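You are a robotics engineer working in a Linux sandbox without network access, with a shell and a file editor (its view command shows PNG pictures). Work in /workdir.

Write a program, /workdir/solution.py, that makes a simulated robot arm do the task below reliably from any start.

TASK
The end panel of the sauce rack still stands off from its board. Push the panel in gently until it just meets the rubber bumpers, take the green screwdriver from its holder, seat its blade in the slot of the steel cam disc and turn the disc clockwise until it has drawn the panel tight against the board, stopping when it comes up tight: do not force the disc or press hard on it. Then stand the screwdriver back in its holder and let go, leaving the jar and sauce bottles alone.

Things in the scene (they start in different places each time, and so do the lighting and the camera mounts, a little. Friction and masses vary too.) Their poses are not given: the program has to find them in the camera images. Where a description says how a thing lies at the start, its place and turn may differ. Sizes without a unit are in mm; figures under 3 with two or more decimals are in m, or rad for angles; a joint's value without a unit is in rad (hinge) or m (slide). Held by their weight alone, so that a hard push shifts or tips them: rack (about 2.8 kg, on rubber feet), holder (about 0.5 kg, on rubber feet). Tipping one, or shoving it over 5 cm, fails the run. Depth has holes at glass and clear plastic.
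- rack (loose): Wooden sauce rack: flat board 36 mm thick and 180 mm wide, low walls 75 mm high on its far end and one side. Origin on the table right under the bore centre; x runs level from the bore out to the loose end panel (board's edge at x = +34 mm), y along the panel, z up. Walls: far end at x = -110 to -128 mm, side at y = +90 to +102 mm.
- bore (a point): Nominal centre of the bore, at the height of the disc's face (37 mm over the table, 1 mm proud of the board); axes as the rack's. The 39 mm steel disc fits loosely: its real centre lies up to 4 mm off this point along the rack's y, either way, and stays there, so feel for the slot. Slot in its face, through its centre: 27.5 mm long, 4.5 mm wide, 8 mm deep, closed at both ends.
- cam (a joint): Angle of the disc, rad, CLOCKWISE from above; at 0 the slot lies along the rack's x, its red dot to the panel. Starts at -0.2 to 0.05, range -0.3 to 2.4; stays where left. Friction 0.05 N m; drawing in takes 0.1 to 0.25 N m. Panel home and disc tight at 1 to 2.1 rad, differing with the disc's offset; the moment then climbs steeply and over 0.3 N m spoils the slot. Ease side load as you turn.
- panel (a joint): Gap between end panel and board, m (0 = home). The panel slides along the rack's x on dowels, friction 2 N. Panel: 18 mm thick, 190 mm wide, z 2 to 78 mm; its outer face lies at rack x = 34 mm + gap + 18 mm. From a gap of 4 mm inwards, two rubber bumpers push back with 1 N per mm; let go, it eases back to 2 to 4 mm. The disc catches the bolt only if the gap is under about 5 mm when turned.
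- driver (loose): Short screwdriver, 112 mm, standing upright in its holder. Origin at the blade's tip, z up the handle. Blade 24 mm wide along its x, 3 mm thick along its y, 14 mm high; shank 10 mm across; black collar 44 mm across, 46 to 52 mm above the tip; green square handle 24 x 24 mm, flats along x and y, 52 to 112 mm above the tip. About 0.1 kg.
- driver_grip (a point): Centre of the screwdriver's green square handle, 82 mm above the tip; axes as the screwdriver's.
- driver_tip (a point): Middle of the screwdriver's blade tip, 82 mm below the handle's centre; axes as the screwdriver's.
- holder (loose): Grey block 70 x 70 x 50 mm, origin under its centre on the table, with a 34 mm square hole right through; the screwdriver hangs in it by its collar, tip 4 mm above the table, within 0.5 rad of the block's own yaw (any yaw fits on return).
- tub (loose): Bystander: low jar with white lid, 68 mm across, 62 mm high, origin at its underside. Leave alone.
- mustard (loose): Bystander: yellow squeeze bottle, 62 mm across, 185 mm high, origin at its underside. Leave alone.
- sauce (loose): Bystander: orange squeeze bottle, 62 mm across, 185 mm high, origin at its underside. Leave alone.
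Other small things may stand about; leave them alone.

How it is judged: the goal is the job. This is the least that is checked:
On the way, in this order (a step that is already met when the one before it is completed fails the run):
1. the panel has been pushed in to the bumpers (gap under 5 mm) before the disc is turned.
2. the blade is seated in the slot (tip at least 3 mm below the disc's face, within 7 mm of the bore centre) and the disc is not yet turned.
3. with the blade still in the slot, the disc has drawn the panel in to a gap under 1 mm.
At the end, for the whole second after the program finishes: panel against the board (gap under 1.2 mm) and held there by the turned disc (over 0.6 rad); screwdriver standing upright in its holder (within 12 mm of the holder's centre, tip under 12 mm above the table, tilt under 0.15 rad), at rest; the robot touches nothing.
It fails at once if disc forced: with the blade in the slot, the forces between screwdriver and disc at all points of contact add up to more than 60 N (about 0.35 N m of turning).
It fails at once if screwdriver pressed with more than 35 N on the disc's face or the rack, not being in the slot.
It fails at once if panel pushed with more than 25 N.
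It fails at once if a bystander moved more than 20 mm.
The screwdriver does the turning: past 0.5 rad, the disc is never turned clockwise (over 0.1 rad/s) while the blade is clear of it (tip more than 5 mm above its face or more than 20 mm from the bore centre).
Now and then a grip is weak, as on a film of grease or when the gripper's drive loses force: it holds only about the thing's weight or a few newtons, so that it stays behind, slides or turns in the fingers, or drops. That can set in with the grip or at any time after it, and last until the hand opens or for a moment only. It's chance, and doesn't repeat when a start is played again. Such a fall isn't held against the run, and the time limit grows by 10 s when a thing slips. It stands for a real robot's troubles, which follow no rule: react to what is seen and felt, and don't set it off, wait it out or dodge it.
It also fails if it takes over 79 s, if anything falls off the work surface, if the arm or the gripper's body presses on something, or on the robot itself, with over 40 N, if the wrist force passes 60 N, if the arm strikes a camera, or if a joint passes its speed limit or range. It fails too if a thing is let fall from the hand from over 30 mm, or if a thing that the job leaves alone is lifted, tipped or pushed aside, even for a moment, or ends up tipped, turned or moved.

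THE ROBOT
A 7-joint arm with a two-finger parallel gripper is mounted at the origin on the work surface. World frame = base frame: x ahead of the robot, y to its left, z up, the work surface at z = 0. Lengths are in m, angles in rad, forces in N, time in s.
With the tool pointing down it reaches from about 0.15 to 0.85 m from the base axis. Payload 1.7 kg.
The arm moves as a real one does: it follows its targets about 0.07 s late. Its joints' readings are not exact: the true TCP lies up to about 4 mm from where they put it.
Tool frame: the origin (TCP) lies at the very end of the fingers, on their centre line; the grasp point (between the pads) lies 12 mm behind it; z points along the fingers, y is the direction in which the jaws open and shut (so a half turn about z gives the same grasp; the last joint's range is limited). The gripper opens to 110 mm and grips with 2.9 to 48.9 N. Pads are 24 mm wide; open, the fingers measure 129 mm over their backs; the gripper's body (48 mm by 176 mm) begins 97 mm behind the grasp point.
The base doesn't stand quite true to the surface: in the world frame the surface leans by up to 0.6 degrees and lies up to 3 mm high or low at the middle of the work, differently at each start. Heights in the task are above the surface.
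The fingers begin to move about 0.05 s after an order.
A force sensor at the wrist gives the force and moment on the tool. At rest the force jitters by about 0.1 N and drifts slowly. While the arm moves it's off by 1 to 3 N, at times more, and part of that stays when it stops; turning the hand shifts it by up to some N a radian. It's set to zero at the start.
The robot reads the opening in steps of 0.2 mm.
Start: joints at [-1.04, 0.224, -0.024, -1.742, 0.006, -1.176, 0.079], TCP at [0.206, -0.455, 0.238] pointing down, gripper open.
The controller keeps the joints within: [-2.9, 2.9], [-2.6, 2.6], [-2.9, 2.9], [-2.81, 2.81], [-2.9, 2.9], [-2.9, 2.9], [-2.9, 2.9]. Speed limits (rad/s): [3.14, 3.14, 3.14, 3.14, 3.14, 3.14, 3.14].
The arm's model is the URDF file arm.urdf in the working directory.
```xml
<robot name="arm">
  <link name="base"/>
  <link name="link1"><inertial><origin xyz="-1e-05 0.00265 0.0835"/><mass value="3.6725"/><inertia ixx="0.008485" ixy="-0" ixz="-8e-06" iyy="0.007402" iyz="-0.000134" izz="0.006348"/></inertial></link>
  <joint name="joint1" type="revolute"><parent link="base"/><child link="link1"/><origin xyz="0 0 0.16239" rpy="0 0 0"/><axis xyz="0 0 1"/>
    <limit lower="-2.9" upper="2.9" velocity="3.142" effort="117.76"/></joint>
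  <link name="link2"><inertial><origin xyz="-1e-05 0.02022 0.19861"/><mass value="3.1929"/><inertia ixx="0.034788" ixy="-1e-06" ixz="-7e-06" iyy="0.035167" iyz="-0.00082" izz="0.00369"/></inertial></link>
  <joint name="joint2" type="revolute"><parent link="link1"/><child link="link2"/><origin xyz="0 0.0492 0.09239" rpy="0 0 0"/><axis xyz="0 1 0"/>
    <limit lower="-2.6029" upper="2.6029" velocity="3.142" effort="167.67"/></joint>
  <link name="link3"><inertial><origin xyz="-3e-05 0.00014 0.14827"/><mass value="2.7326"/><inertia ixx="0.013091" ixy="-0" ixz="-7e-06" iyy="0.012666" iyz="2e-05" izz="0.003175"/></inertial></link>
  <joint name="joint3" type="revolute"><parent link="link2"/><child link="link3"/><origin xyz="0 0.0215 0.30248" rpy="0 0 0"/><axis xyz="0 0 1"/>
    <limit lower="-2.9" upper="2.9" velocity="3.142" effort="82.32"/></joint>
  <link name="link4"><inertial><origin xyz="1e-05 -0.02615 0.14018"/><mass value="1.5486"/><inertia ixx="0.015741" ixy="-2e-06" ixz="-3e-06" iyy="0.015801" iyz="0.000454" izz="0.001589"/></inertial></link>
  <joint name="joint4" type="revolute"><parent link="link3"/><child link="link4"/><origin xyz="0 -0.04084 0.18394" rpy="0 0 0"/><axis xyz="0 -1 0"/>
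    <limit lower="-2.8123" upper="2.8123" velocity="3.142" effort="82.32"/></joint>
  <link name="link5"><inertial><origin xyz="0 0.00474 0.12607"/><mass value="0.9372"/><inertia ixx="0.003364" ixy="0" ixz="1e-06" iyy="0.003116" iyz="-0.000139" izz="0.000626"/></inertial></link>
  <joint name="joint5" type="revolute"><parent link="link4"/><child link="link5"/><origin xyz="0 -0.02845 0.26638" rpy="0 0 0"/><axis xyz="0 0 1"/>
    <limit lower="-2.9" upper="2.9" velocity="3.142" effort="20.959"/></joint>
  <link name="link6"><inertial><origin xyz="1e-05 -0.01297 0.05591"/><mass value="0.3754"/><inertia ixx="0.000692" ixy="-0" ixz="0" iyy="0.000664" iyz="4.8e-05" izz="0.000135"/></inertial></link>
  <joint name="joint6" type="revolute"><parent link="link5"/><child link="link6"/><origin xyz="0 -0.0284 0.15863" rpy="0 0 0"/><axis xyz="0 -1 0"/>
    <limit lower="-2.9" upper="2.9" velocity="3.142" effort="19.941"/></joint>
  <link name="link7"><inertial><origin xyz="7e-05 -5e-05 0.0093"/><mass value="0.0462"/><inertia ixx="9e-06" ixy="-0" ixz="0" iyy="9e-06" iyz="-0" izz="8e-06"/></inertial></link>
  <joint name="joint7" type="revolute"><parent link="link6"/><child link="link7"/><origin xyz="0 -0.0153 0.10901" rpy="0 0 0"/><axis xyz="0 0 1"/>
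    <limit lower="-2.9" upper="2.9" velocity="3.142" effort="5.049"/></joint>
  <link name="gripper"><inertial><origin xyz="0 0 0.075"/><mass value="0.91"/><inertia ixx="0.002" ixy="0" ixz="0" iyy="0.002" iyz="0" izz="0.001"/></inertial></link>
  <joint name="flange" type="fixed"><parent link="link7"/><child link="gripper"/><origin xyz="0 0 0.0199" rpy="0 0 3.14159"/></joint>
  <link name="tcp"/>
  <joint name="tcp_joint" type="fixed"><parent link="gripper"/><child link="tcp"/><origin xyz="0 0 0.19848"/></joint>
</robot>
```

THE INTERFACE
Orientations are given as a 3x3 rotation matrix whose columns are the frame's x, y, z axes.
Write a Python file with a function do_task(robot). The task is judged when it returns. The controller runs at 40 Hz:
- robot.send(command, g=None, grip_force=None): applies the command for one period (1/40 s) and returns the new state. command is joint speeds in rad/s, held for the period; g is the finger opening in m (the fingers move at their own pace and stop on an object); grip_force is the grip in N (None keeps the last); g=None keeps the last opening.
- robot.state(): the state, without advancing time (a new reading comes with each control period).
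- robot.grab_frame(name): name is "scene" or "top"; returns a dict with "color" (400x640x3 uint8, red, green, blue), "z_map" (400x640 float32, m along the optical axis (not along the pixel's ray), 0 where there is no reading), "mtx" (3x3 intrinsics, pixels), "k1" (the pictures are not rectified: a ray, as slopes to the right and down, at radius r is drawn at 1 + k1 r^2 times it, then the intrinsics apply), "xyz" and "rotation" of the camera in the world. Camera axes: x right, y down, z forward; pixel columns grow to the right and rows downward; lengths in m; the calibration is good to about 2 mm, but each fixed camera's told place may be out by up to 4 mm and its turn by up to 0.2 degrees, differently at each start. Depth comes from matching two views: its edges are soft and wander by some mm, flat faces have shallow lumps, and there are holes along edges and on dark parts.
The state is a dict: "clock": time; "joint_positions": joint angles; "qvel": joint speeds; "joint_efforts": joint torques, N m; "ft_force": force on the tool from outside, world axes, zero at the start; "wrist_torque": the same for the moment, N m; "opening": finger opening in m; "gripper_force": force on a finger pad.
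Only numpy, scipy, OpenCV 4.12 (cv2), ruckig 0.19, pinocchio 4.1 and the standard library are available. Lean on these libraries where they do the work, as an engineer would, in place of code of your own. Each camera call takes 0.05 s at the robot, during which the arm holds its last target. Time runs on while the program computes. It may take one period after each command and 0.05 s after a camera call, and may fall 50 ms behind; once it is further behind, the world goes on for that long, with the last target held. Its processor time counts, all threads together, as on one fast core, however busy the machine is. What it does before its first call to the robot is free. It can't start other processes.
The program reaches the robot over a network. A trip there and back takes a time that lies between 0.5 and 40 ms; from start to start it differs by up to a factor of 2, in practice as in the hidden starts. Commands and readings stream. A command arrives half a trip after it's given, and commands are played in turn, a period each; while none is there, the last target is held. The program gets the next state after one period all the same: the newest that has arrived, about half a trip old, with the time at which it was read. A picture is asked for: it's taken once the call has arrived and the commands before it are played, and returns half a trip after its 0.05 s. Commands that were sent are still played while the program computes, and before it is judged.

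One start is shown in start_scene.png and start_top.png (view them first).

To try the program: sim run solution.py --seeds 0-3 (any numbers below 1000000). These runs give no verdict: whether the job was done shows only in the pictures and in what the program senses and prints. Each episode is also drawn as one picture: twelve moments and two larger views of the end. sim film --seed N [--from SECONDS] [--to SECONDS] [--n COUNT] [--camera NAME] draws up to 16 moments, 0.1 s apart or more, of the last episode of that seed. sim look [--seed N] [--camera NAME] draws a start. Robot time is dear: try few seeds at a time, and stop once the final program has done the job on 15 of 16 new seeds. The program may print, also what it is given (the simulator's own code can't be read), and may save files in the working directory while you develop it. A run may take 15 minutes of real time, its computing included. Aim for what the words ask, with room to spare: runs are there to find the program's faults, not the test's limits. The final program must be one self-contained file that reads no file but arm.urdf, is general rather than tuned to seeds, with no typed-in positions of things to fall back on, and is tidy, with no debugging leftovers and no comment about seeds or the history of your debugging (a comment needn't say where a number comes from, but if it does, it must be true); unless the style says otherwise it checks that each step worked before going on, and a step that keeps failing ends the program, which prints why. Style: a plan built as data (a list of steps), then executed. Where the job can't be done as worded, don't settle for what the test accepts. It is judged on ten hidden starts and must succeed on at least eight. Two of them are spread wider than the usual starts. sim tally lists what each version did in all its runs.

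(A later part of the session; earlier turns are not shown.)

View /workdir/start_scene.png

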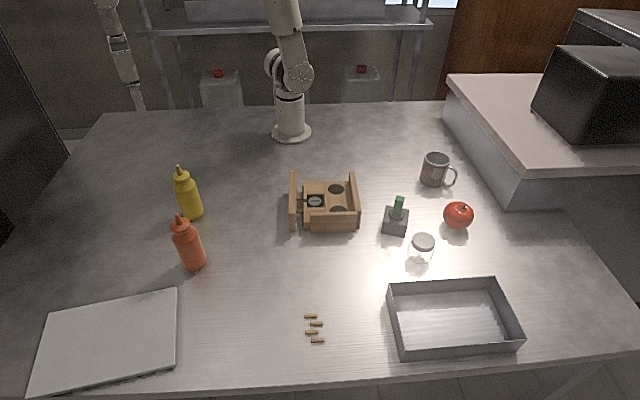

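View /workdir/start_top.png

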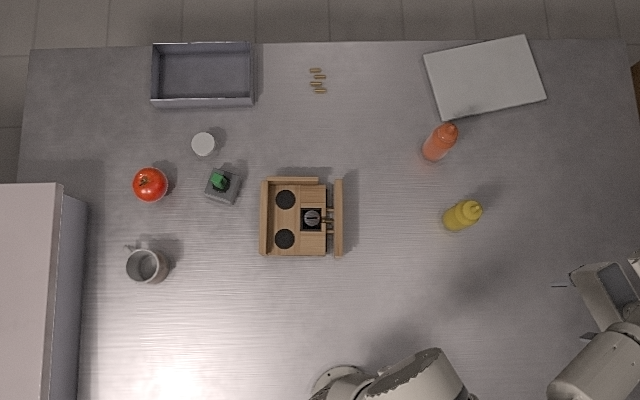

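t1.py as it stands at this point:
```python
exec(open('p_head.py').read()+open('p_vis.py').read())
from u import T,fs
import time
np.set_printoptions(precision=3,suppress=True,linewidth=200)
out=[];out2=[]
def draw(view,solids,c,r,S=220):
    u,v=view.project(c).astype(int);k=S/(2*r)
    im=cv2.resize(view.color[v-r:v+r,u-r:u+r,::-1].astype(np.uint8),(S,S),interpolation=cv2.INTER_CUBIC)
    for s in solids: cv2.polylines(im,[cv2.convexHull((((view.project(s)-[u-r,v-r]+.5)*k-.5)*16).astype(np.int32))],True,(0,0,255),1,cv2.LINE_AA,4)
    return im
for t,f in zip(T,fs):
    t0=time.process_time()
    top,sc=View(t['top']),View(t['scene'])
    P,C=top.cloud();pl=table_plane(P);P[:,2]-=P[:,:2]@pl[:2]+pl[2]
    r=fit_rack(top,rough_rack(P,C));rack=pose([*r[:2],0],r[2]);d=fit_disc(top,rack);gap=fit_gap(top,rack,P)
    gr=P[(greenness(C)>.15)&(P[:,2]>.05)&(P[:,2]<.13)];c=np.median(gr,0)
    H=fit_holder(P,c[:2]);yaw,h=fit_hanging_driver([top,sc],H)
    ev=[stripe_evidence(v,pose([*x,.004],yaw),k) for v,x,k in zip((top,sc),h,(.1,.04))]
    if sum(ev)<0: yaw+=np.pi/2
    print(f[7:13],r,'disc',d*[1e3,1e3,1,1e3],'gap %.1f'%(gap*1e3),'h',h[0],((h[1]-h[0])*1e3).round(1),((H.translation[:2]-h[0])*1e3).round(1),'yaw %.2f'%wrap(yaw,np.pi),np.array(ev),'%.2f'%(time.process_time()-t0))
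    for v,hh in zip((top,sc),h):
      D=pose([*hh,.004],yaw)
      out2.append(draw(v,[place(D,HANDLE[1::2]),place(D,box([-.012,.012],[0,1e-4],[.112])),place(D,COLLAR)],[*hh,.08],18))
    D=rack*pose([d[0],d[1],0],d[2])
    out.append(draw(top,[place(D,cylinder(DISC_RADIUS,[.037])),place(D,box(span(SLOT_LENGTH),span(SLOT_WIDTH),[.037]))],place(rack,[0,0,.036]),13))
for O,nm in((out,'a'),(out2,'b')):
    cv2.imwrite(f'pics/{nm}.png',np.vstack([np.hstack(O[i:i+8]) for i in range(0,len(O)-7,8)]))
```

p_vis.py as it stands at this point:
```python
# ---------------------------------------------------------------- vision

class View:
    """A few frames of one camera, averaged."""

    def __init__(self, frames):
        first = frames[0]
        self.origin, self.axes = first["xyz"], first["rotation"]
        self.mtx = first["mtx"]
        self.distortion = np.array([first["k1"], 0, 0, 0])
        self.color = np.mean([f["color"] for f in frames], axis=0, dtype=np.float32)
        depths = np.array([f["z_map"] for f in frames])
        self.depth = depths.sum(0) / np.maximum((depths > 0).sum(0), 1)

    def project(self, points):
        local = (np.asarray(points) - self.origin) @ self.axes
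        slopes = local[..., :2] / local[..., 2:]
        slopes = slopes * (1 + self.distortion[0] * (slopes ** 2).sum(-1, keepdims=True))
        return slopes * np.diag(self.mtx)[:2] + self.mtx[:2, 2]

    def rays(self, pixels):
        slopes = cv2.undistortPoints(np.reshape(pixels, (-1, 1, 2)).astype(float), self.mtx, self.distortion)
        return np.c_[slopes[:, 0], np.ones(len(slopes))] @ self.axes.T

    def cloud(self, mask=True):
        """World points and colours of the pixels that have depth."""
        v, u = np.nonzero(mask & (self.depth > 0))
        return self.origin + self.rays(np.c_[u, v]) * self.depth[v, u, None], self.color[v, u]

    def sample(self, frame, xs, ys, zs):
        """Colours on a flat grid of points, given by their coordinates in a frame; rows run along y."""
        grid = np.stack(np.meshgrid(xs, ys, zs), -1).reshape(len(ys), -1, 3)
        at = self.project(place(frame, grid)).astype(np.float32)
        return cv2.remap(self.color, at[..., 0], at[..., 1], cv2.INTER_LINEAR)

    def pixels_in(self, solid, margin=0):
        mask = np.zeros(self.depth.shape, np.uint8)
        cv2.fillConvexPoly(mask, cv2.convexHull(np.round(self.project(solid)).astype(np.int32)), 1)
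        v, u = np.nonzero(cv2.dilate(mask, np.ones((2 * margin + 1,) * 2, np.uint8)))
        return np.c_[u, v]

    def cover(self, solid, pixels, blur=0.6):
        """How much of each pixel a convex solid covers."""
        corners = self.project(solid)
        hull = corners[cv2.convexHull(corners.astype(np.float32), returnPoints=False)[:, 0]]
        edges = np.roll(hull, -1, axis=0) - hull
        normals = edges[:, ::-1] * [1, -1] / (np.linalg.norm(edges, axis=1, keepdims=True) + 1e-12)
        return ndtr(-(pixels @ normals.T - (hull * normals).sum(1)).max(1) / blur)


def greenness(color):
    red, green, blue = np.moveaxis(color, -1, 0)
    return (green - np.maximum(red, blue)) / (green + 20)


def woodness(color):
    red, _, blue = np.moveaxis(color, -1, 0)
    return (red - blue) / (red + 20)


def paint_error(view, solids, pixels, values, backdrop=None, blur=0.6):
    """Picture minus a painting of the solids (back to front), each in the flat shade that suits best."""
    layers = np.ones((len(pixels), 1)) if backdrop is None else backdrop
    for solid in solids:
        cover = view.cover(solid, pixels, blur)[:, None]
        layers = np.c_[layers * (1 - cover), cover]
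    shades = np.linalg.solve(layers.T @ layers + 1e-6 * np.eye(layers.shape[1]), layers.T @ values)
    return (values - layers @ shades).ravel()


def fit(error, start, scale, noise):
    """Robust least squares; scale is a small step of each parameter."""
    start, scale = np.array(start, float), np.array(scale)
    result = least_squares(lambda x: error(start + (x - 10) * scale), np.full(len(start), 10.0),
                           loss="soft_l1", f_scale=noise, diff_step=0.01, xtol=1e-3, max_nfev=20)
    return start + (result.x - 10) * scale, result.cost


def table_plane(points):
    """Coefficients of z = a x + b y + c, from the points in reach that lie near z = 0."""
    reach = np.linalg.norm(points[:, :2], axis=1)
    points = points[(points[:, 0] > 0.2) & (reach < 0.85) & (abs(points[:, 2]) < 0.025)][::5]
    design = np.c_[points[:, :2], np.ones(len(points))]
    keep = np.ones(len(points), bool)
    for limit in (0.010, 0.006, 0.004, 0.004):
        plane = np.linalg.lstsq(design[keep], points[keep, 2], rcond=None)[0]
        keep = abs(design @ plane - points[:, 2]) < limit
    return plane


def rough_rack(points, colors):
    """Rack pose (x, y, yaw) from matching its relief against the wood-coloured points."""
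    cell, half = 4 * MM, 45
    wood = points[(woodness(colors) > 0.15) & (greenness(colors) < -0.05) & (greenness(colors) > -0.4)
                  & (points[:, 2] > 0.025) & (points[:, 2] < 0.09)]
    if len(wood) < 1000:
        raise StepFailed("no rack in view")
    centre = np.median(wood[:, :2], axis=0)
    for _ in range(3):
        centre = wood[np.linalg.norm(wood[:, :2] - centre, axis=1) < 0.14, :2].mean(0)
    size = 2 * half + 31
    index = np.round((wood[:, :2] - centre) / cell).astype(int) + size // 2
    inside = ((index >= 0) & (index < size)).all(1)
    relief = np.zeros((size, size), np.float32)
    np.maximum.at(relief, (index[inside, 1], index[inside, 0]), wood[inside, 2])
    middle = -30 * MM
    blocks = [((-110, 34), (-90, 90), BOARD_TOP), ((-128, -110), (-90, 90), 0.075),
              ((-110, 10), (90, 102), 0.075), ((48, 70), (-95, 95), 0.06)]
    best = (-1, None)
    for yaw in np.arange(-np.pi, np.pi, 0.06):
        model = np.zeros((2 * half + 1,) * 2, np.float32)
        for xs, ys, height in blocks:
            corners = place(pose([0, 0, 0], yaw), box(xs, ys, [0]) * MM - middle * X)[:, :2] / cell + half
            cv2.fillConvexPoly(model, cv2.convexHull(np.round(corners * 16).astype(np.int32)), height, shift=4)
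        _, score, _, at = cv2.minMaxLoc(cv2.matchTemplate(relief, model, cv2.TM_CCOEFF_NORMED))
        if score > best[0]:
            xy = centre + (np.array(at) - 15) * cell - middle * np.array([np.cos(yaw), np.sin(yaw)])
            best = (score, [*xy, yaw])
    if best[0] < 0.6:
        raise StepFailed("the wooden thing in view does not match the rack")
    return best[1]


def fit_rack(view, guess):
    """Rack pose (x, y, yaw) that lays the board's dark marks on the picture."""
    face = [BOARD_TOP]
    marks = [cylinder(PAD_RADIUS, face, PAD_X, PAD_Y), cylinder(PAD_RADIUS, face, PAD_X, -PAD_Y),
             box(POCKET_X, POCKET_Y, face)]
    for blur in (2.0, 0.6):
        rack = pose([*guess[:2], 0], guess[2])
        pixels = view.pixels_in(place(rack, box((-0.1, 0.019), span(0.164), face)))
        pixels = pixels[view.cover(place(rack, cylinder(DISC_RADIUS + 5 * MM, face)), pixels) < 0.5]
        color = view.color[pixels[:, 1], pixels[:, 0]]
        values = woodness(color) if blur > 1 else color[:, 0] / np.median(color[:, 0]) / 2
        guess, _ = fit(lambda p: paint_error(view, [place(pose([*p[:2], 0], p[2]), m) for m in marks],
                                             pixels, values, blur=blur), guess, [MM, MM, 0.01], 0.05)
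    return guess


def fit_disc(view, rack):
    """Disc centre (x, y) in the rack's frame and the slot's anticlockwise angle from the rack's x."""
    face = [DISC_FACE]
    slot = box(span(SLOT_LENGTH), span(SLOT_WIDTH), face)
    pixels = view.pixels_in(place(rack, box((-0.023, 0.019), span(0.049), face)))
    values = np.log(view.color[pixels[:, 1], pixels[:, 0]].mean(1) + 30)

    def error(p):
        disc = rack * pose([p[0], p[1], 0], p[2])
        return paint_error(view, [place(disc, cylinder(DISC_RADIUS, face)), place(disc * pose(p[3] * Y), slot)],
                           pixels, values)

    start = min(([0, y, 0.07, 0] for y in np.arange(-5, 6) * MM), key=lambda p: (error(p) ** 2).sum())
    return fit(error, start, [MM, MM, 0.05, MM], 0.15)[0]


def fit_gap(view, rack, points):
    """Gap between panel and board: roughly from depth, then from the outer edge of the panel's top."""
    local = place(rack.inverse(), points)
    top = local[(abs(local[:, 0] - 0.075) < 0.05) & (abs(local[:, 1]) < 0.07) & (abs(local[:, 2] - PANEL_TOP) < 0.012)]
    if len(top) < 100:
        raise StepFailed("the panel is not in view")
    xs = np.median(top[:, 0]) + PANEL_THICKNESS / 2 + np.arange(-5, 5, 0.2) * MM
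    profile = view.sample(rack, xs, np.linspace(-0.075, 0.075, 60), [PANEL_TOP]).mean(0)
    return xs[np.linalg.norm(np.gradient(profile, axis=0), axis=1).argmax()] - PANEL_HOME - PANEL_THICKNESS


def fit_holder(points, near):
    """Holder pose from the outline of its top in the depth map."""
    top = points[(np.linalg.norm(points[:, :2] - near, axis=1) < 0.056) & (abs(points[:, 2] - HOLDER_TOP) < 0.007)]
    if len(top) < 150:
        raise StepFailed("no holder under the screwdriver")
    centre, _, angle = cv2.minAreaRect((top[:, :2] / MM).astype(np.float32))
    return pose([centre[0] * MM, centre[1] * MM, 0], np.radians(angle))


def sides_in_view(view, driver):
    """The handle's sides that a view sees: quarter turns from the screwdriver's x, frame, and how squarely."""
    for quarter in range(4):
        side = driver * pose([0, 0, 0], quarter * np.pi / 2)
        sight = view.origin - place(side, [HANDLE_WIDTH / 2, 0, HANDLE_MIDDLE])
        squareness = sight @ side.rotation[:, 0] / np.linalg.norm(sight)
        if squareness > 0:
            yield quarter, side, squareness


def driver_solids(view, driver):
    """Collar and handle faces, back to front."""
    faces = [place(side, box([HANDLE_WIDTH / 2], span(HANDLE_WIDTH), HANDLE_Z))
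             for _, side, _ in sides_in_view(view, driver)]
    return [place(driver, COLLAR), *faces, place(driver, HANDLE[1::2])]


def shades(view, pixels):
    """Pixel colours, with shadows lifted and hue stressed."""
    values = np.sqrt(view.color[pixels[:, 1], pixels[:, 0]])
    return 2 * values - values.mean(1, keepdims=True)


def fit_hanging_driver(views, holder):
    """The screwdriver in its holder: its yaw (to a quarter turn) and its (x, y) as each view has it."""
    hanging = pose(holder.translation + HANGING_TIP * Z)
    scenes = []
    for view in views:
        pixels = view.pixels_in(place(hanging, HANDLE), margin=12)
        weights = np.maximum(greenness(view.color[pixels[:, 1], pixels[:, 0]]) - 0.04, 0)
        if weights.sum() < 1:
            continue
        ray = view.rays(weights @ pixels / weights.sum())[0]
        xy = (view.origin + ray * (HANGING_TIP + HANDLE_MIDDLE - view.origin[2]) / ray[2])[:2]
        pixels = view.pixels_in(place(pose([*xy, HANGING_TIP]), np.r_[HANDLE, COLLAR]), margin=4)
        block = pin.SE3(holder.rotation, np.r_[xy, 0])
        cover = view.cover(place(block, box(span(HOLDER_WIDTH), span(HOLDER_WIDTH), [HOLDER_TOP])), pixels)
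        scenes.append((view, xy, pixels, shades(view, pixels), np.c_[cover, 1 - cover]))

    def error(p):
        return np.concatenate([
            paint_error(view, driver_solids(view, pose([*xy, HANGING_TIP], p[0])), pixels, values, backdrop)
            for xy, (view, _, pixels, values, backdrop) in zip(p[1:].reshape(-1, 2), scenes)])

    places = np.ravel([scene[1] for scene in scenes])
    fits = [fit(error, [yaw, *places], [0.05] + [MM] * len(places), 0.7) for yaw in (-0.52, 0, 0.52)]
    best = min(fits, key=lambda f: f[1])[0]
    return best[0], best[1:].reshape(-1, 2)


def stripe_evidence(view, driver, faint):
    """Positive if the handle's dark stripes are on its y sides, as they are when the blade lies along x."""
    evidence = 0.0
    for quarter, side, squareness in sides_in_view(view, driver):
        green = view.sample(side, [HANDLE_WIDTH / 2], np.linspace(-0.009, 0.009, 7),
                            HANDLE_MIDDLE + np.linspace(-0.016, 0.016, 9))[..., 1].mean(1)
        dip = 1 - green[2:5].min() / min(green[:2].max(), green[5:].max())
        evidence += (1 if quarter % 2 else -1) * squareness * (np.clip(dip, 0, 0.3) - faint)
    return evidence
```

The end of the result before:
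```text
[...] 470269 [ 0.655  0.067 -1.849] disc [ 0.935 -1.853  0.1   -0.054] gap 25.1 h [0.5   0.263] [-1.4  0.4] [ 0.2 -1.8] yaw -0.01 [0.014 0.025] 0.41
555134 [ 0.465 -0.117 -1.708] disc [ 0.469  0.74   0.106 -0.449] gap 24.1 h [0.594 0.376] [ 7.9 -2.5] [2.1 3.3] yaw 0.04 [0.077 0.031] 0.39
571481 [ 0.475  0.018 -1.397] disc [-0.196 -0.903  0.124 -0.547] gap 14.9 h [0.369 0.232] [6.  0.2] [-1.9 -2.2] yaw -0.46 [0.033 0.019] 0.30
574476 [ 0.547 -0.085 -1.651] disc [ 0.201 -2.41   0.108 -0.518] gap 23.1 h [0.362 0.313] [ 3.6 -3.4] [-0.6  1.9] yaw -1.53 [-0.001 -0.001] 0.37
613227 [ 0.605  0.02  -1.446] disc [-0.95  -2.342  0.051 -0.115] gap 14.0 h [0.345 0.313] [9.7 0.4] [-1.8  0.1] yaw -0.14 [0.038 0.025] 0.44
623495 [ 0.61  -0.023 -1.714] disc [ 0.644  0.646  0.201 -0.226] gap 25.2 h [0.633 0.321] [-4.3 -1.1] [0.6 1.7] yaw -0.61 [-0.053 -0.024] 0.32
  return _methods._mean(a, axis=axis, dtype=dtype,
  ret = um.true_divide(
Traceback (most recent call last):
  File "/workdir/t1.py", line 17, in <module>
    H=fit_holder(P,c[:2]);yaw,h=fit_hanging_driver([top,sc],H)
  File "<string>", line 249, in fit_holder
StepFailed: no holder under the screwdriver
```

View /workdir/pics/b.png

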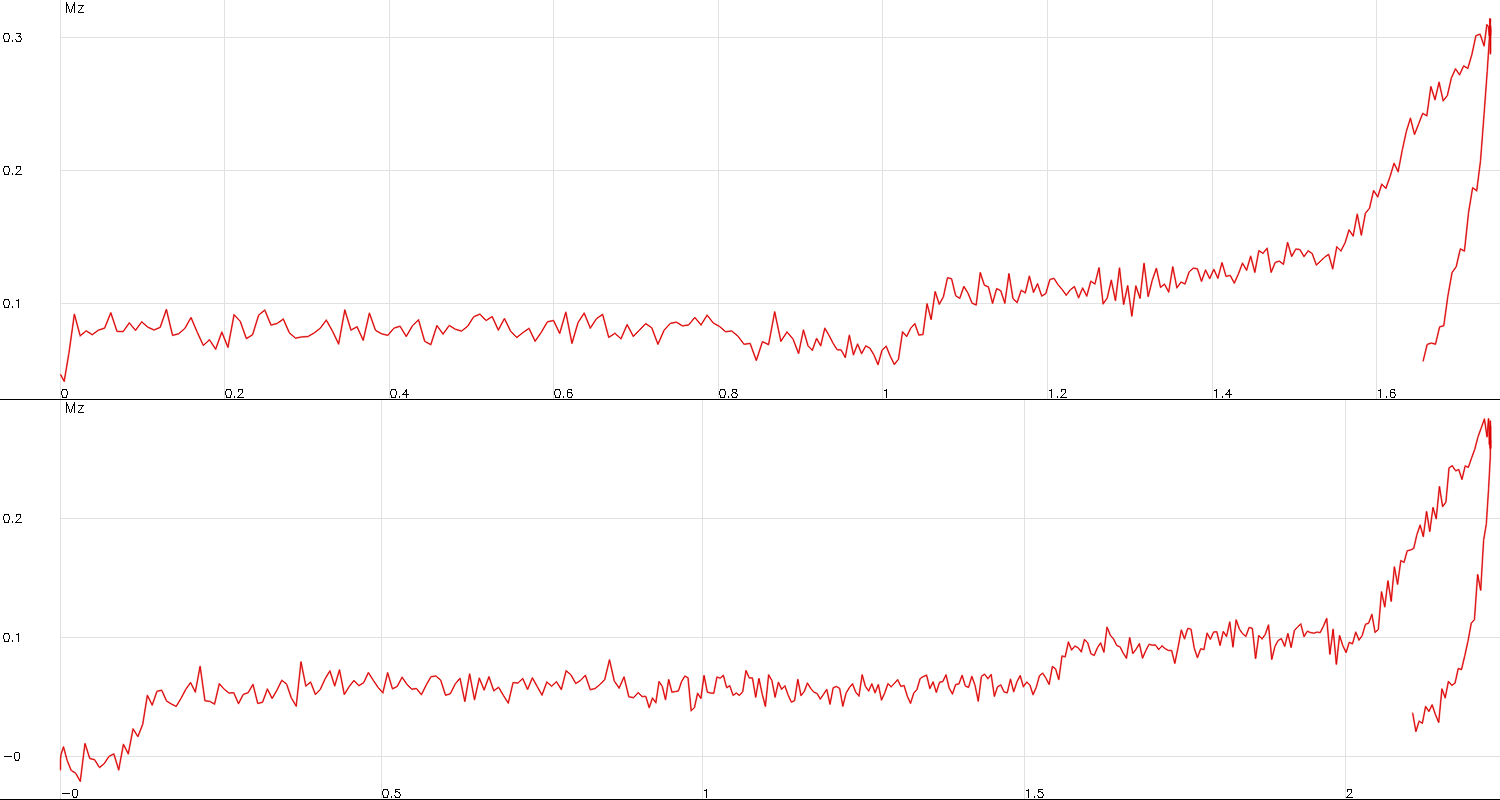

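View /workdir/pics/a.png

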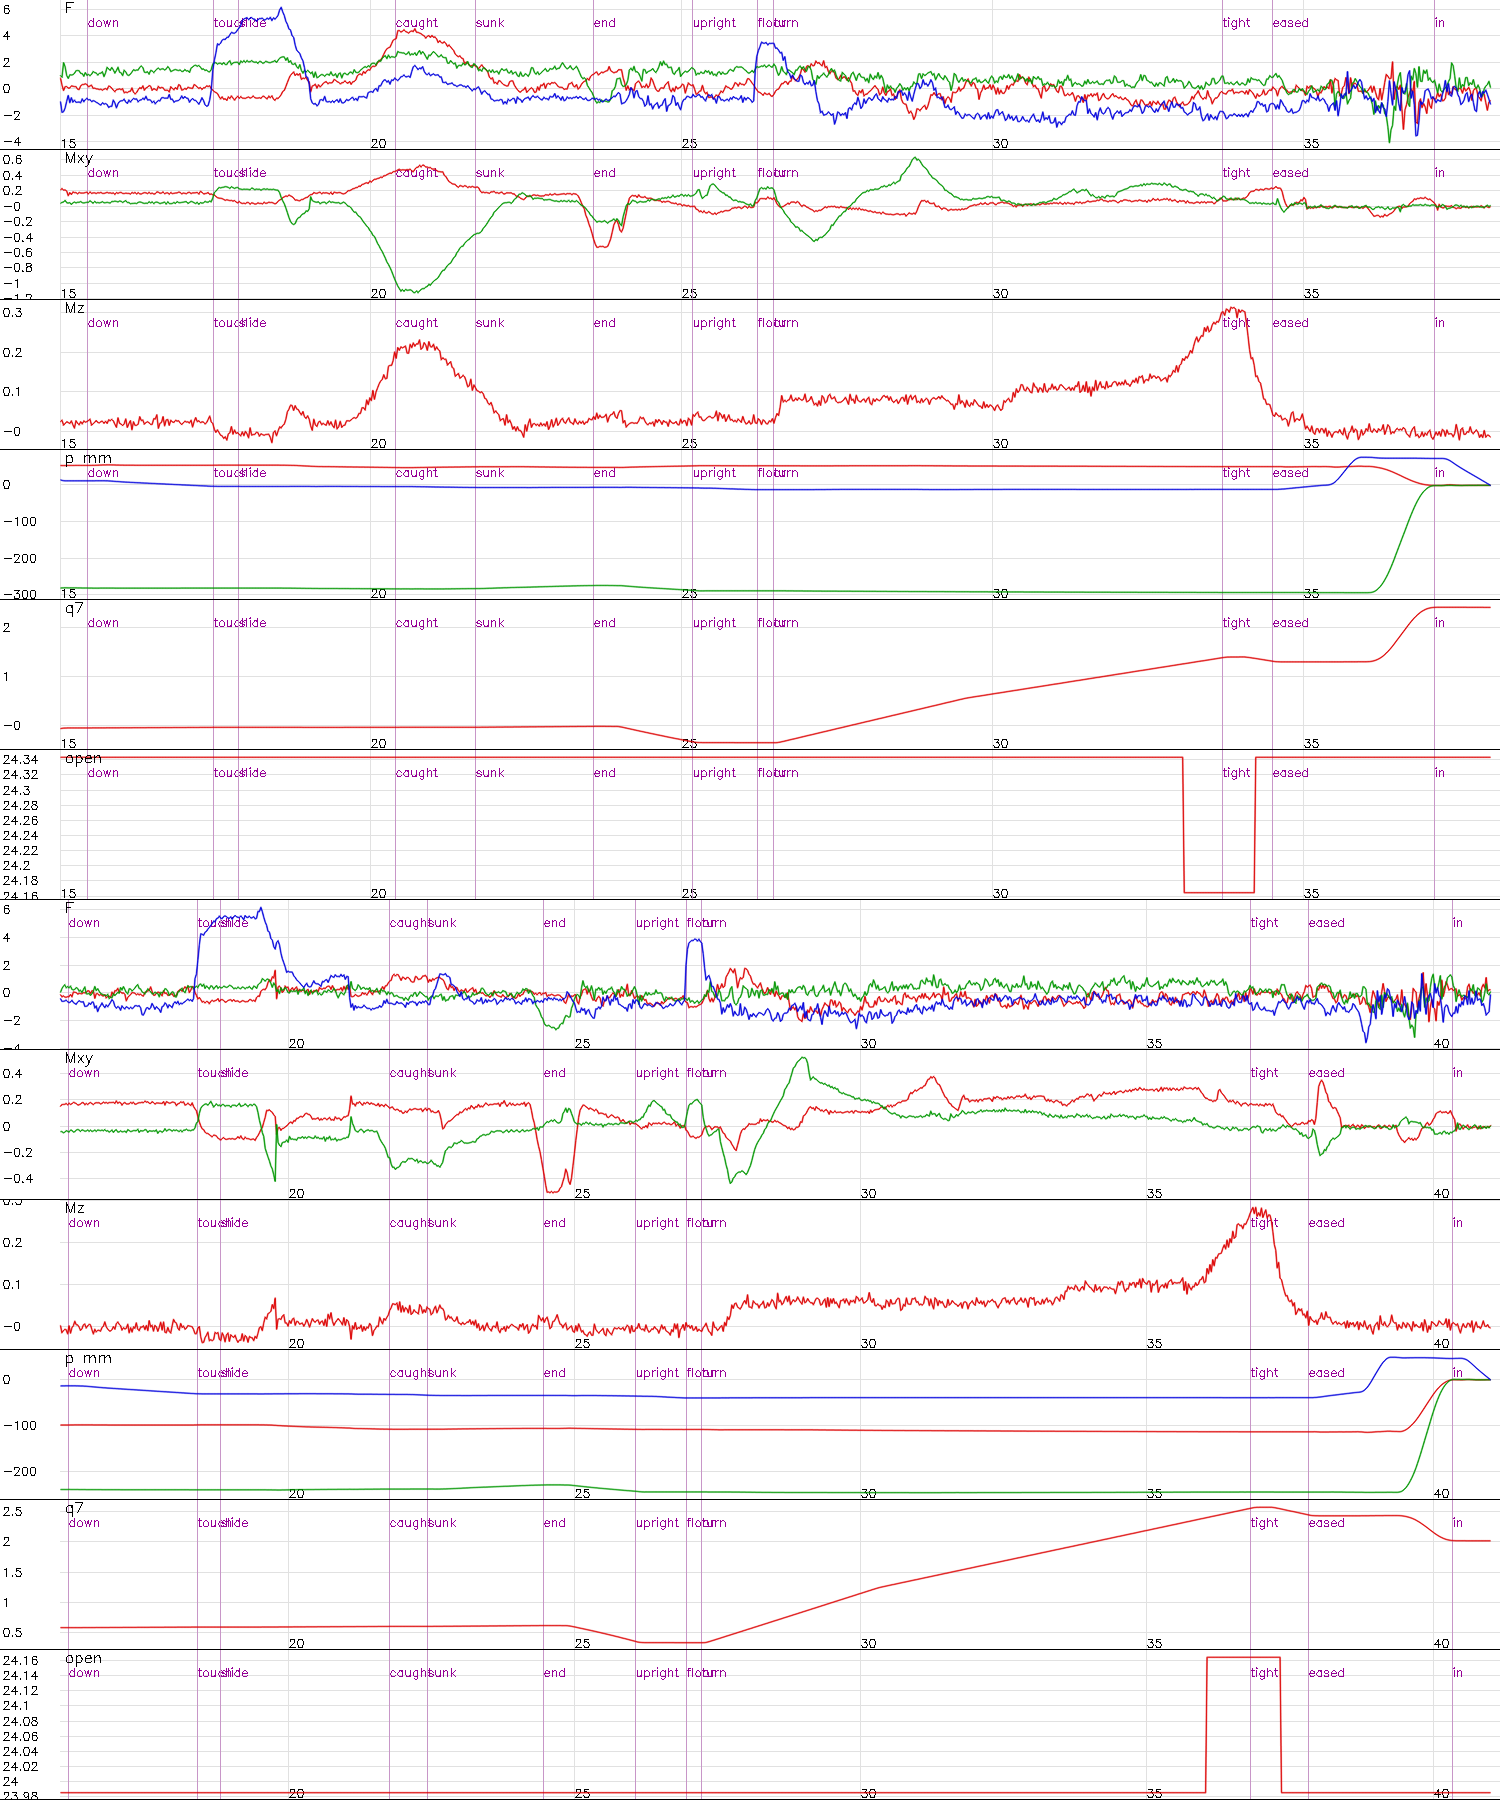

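```bash
cd /workdir; sed -i 's/gr=P\[(greenness(C)>.15)&(P\[:,2\]>.05)&(P\[:,2\]<.13)\];c=np.median(gr,0)/k=(P[:,2]>.08)\&(P[:,2]<.13);gg=greenness(C[k]);o=np.argsort(-gg)[:30];c=np.median(P[k][o],0);print(gg[o[-1]].round(2),gg[np.linalg.norm(P[k][:,:2]-c[:2],axis=1)>.04].max().round(2),end=" ")/' t1.py; OMP_NUM_THREADS=1 python3 t1.py | cut -c1-20,75-
```

View /workdir/pics/b.png

View /workdir/pics/a.png

```text
0.24 -0.01 136809 [ p 18.3 h [0.656 0.205] [-2.8  2.9] [3.3 1.1] yaw 0.74 [-0.028 -0.161] 0.40
0.26 -0.03 196584 [ ] gap 26.2 h [0.515 0.257] [-11.6  -1. ] [-1.3 -2.1] yaw -0.46 [-0.063 -0.026] 0.35
0.26 -0.02 232868 [ p 21.3 h [0.484 0.39 ] [-4.7  4.3] [ 0.  -0.4] yaw -0.08 [0.073 0.077] 0.38
0.3 -0.02 242587 [ 0 gap 19.3 h [0.321 0.4  ] [ 5.5 -3.2] [ 0.  -1.3] yaw -0.02 [0.063 0.026] 0.35
0.19 -0.03 250961 [ ] gap 21.5 h [0.38  0.227] [ 2.7 -2. ] [ 1.4 -0.2] yaw -0.27 [0.004 0.031] 0.36
0.19 0.0 271838 [ 0.gap 14.3 h [0.397 0.26 ] [8.3 1.4] [ 1.  -0.6] yaw -0.30 [0.039 0.031] 0.29
0.26 -0.01 295248 [ ] gap 24.5 h [0.601 0.311] [-7.5  2.5] [-1.3 -0. ] yaw 0.07 [0.055 0.075] 0.32
0.29 -0.04 298022 [ ] gap 18.5 h [0.634 0.225] [-1.3  3.9] [1.1 0.7] yaw 0.09 [0.025 0.054] 0.42
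0.3 0.0 309253 [ 0.5ap 14.2 h [0.435 0.375] [3. 1.] [-1.9 -0.4] yaw 0.48 [-0.057 -0.136] 0.37
0.27 0.0 311249 [ 0.gap 24.3 h [0.423 0.257] [-2.6 -0.7] [-0.2  0.3] yaw -0.58 [-0.047  0.022] 0.38
0.29 -0.01 316069 [ ] gap 17.3 h [0.344 0.356] [-2.3  4.5] [1.4 1.3] yaw 0.44 [0.056 0.171] 0.40
0.3 0.01 320439 [ 0.gap 21.4 h [0.49  0.265] [ 3.7 -7.6] [-0.9 -0.2] yaw -0.30 [0.058 0.029] 0.35
0.24 -0.02 328679 [ p 19.7 h [0.561 0.312] [0.3 1.9] [-0.4  1.8] yaw -0.25 [0.071 0.012] 0.36
0.28 0.01 336672 [ 0 22.2 h [0.545 0.217] [ 3.  -2.5] [-1.8 -0.7] yaw -0.45 [-0.047 -0.023] 0.30
0.26 0.0 351861 [ 0.gap 15.5 h [0.654 0.211] [2.3 5.7] [ 1.9 -0.9] yaw 0.59 [0.027 0.13 ] 0.35
0.19 -0.03 363741 [ ] gap 21.2 h [0.53  0.235] [ 1.1 -4.4] [0.3 1.5] yaw -1.01 [-0.033 -0.134] 0.40
0.29 0.0 372255 [ 0.gap 17.9 h [0.605 0.401] [-15.1   1.6] [1.6 1.6] yaw 0.92 [0.019 0.021] 0.43
0.3 -0.04 382324 [ 0 gap 23.8 h [0.525 0.233] [-7.   0.8] [ 0.4 -0.7] yaw -0.09 [0.053 0.023] 0.31
0.22 0.0 384404 [ 0.gap 20.2 h [0.621 0.328] [ 6.6 -2.9] [4.5 0.4] yaw 0.35 [0.035 0.139] 0.45
0.28 0.0 396850 [ 0.gap 12.9 h [0.528 0.276] [-5.9  5.9] [-2.5 -2.8] yaw -0.09 [-0.009  0.019] 0.36
0.28 0.0 460423 [ 0.gap 21.0 h [0.464 0.299] [ 1.5 -0.3] [-2.1  0.1] yaw 0.92 [-0.022 -0.194] 0.30
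0.21 -0.01 466515 [ ] gap 18.5 h [0.51  0.302] [-6.7 -1. ] [ 0.4 -0.7] yaw -0.09 [ 0.042 -0.015] 0.34
0.29 0.0 468183 [ 0.gap 13.0 h [0.557 0.349] [ 1.  -1.4] [ 1.9 -0.2] yaw -0.00 [0.071 0.103] 0.36
0.24 0.0 470269 [ 0.gap 25.1 h [0.5   0.263] [-1.4  0.4] [ 0.2 -1.8] yaw -0.01 [0.014 0.025] 0.38
0.22 0.01 555134 [ 0 gap 24.1 h [0.594 0.376] [ 7.9 -2.5] [2.  2.8] yaw 0.04 [0.077 0.031] 0.37
0.29 0.0 571481 [ 0.gap 14.9 h [0.369 0.232] [6.  0.2] [-1.9 -2.2] yaw -0.46 [0.033 0.019] 0.28
0.21 -0.01 574476 [ ] gap 23.1 h [0.362 0.313] [ 3.6 -3.4] [-0.6  1.9] yaw -1.53 [-0.001 -0.001] 0.36
0.25 0.0 613227 [ 0.gap 14.0 h [0.345 0.313] [9.7 0.4] [-1.8  0.1] yaw -0.14 [0.038 0.025] 0.41
0.21 0.02 623495 [ 0 gap 25.2 h [0.633 0.321] [-4.3 -1.1] [0.6 1.7] yaw -0.61 [-0.053 -0.024] 0.29
0.11 -0.04 635549 [ ] gap 18.4 h [0.461 0.286] [-9.3 -2.7] [-1.  -2.7] yaw -0.82 [-0.016 -0.035] 0.34
0.23 -0.02 659299 [ ] gap 16.7 h [0.543 0.221] [0.5 2.8] [-2.5  0.6] yaw -0.24 [0.018 0.027] 0.41
0.26 -0.03 675588 [ p 19.1 h [0.448 0.297] [3.1 1.3] [-1.8 -0.8] yaw -0.47 [-0.054 -0.028] 0.35
```

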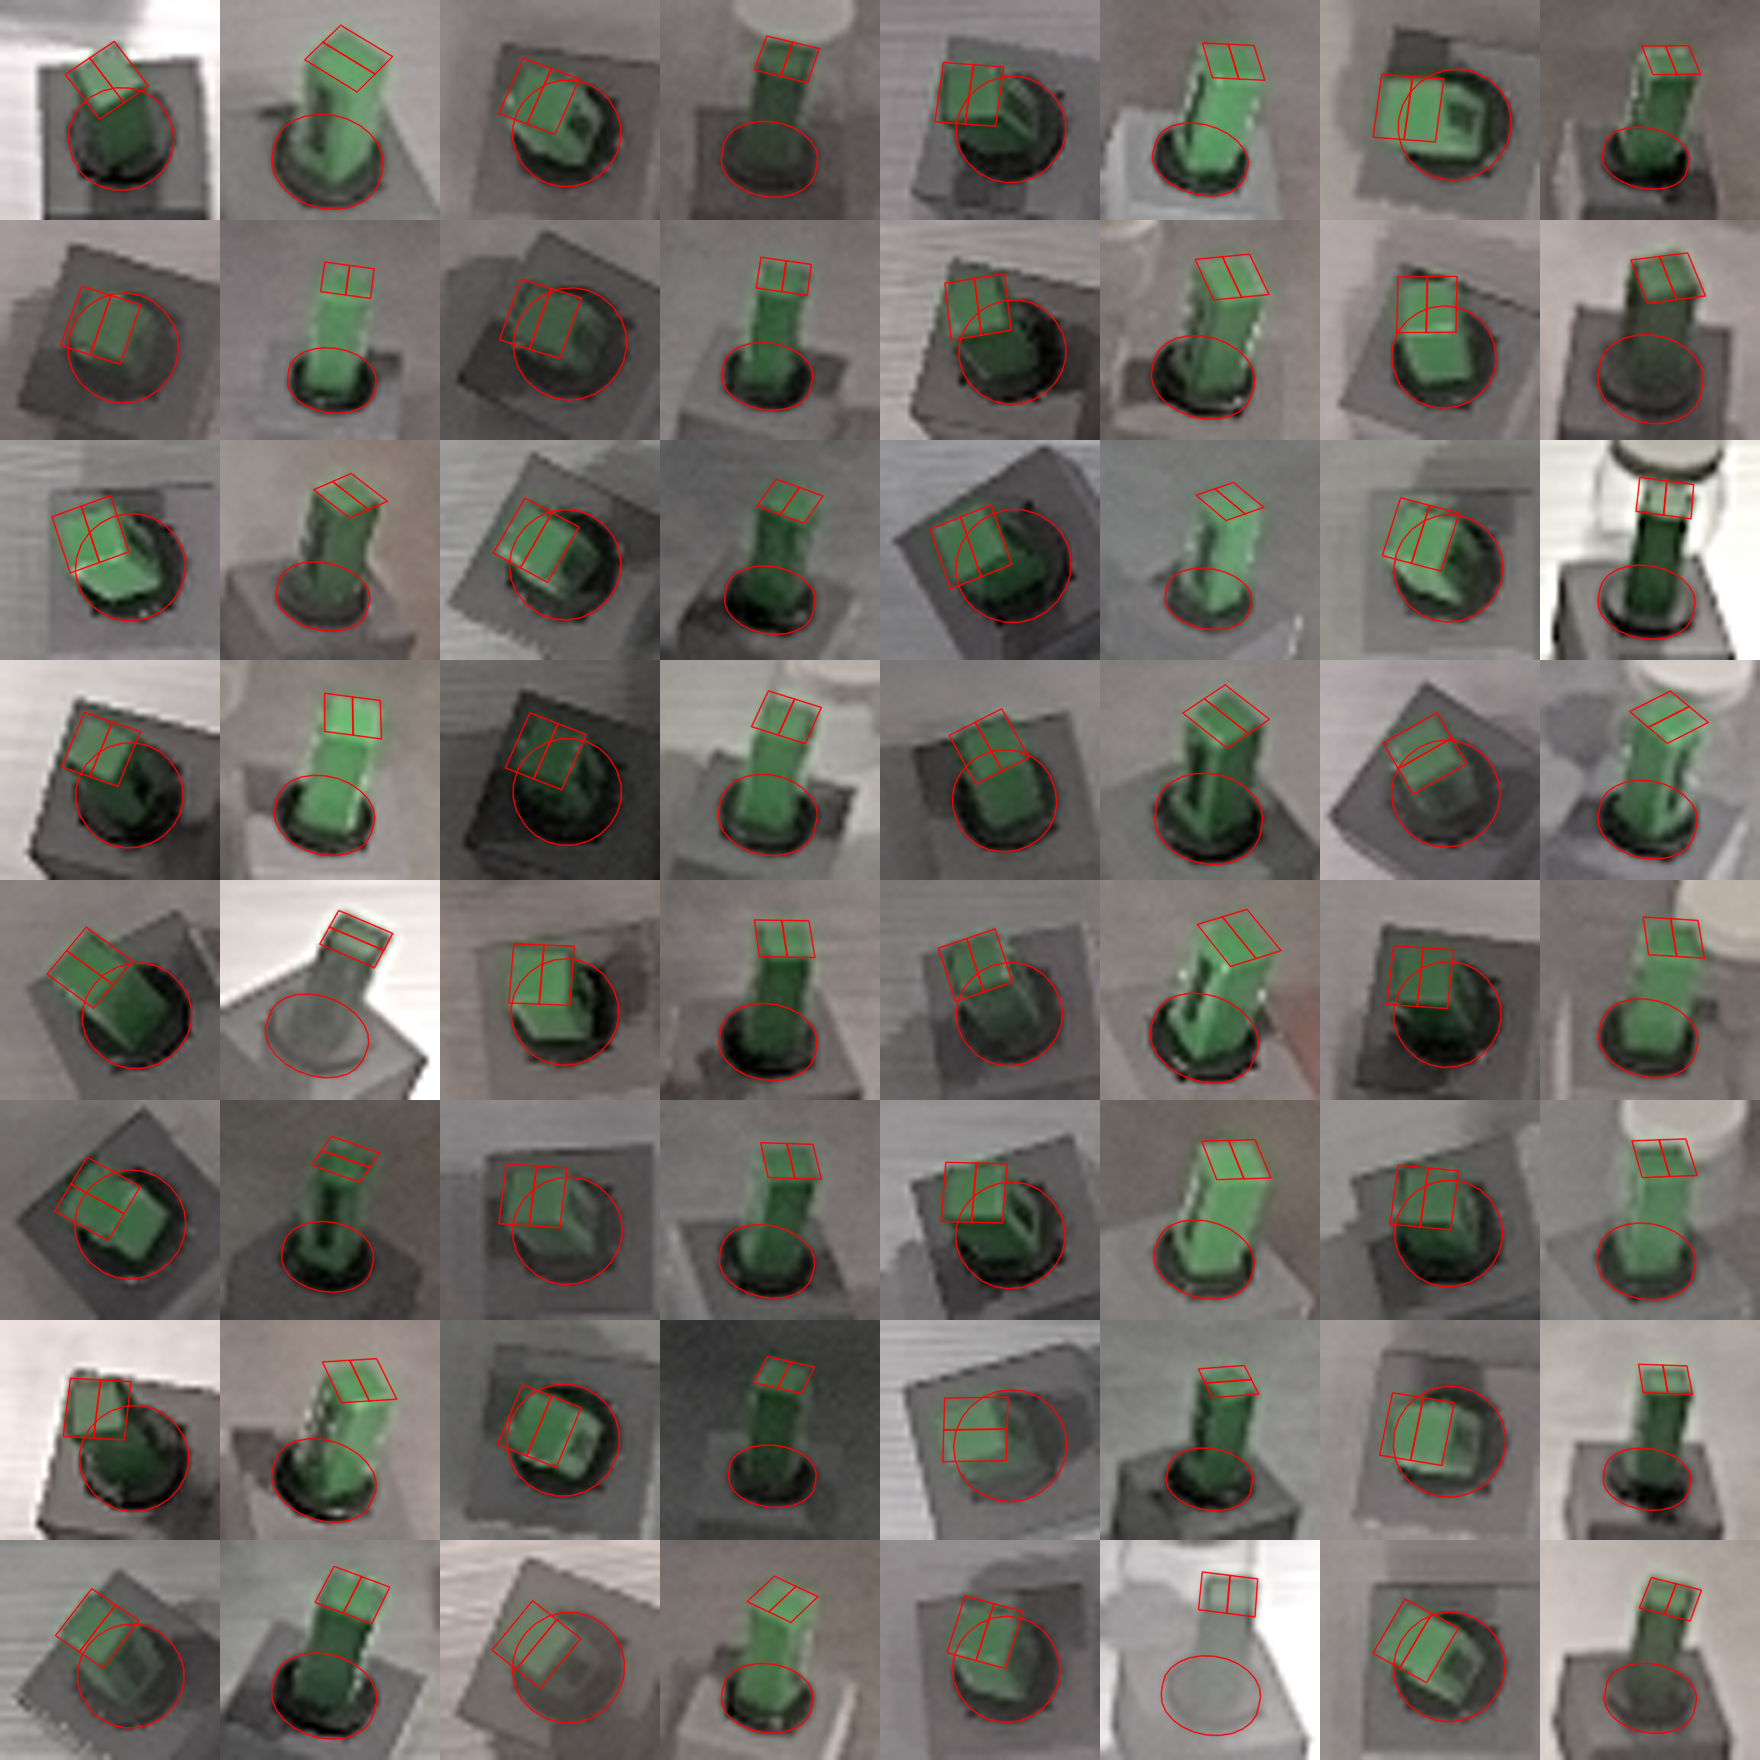

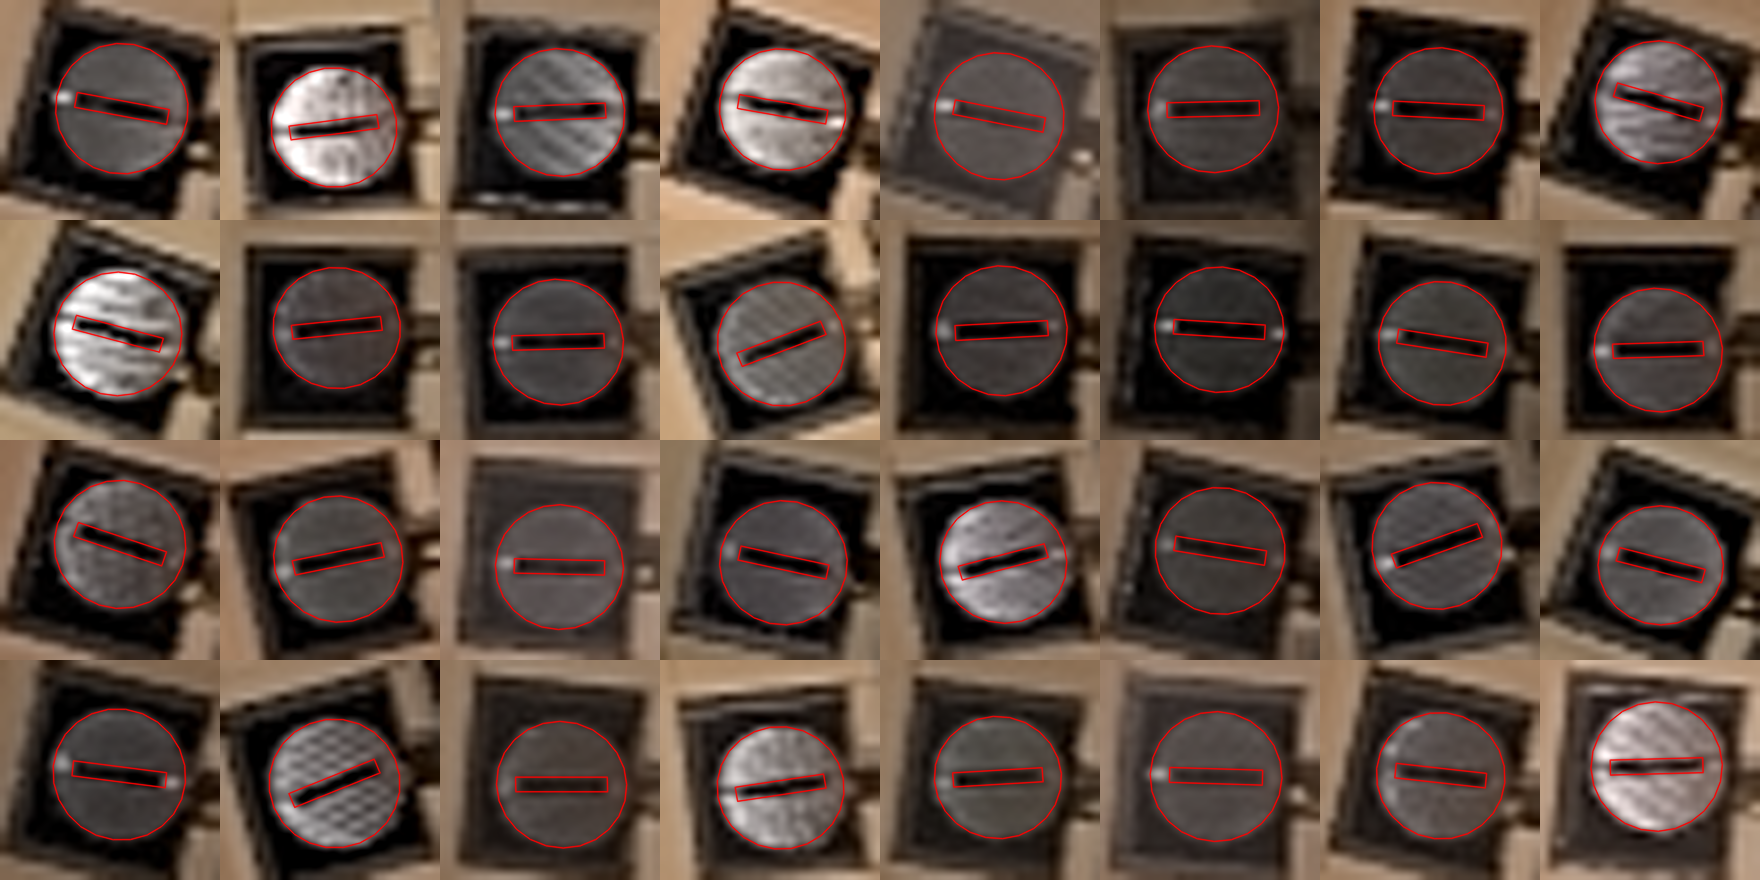

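```bash
cd /workdir; python3 - <<'E'
s=open('p_vis.py').read()
a=s.index('def stripe_evidence')
s=s[:a]+'''def stripe_evidence(view, driver):
    """Positive if the handle's dark stripes are on its y sides, as they are when the blade lies along x."""
    evidence = 0.0
    for quarter, side, squareness in sides_in_view(view, driver):
        across = view.sample(side, [HANDLE_WIDTH / 2], np.linspace(-0.009, 0.009, 7),
                             HANDLE_MIDDLE + np.linspace(-0.016, 0.016, 9)).mean(1)
        green = across[:, 1]
        dip = 1 - green[2:5].min() / min(green[:2].max(), green[5:].max())
        # Glare fades the stripe as it fades the green; a side seen at a slant shows little either way.
        expected = max(greenness(across).max(), 0.03)
        evidence += (1 if quarter % 2 else -1) * squareness ** 2 * (np.clip(dip, 0, expected) - expected / 2)
    return evidence


'''
s=s.replace("def fit_disc(view, rack):","def fit_disc(view, rack, angle):").replace('''    start = min(([0, y, 0.07, 0] for y in np.arange(-5, 6) * MM), key=lambda p: (error(p) ** 2).sum())
    return fit(error, start, [MM, MM, 0.05, MM], 0.15)[0]''','''    starts = [[0, y * MM, angle + turn, 0] for y in range(-5, 6) for turn in (-0.2, 0, 0.2)]
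    return fit(error, min(starts, key=lambda p: (error(p) ** 2).sum()), [MM, MM, 0.05, MM], 0.15)[0][:3]''')
open('p_vis.py','w').write(s)
s=open('t1.py').read()
s=s.replace("yaw),k) for","yaw)) for").replace("fit_disc(top,rack)","fit_disc(top,rack,.07)").replace("d*[1e3,1e3,1,1e3]","d*[1e3,1e3,1]")
open('t1.py','w').write(s)
E
OMP_NUM_THREADS=1 python3 t1.py | sed 's/^.* \([0-9]\{6\}\) .*yaw/\1/'
```

```text
136809 0.74 [-0.014 -0.05 ] 0.39
196584 -0.46 [-0.009 -0.042] 0.34
232868 -0.08 [0.012 0.082] 0.38
242587 -0.02 [0.009 0.061] 0.34
250961 -0.27 [0.001 0.086] 0.35
271838 -0.30 [0.003 0.086] 0.28
295248 0.07 [0.013 0.054] 0.32
298022 0.09 [0.015 0.015] 0.42
309253 0.48 [-0.012 -0.031] 0.36
311249 -0.58 [-0.005 -0.035] 0.37
316069 0.44 [0.009 0.067] 0.39
320439 -0.30 [0.008 0.078] 0.34
328679 -0.25 [0.012 0.068] 0.36
336672 -0.45 [-0.007 -0.071] 0.31
351861 0.59 [0.015 0.05 ] 0.36
363741 -1.01 [-0.002 -0.058] 0.41
372255 0.92 [0.017 0.008] 0.42
382324 -0.09 [0.009 0.072] 0.32
384404 0.35 [0.01  0.059] 0.45
396850 -0.09 [-0.002  0.063] 0.36
460423 0.92 [-0.008 -0.072] 0.29
466515 -0.09 [0.006 0.044] 0.33
468183 -0.00 [0.014 0.074] 0.35
470269 -0.01 [0.004 0.057] 0.38
555134 0.04 [0.018 0.045] 0.36
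571481 -0.46 [0.003 0.078] 0.28
574476 0.05 [0.001 0.046] 0.36
613227 -0.14 [0.003 0.064] 0.41
623495 -0.61 [-0.007 -0.052] 0.30
635549 -0.82 [-0.001 -0.061] 0.35
659299 -0.24 [0.004 0.008] 0.41
675588 -0.47 [-0.004 -0.028] 0.35
```

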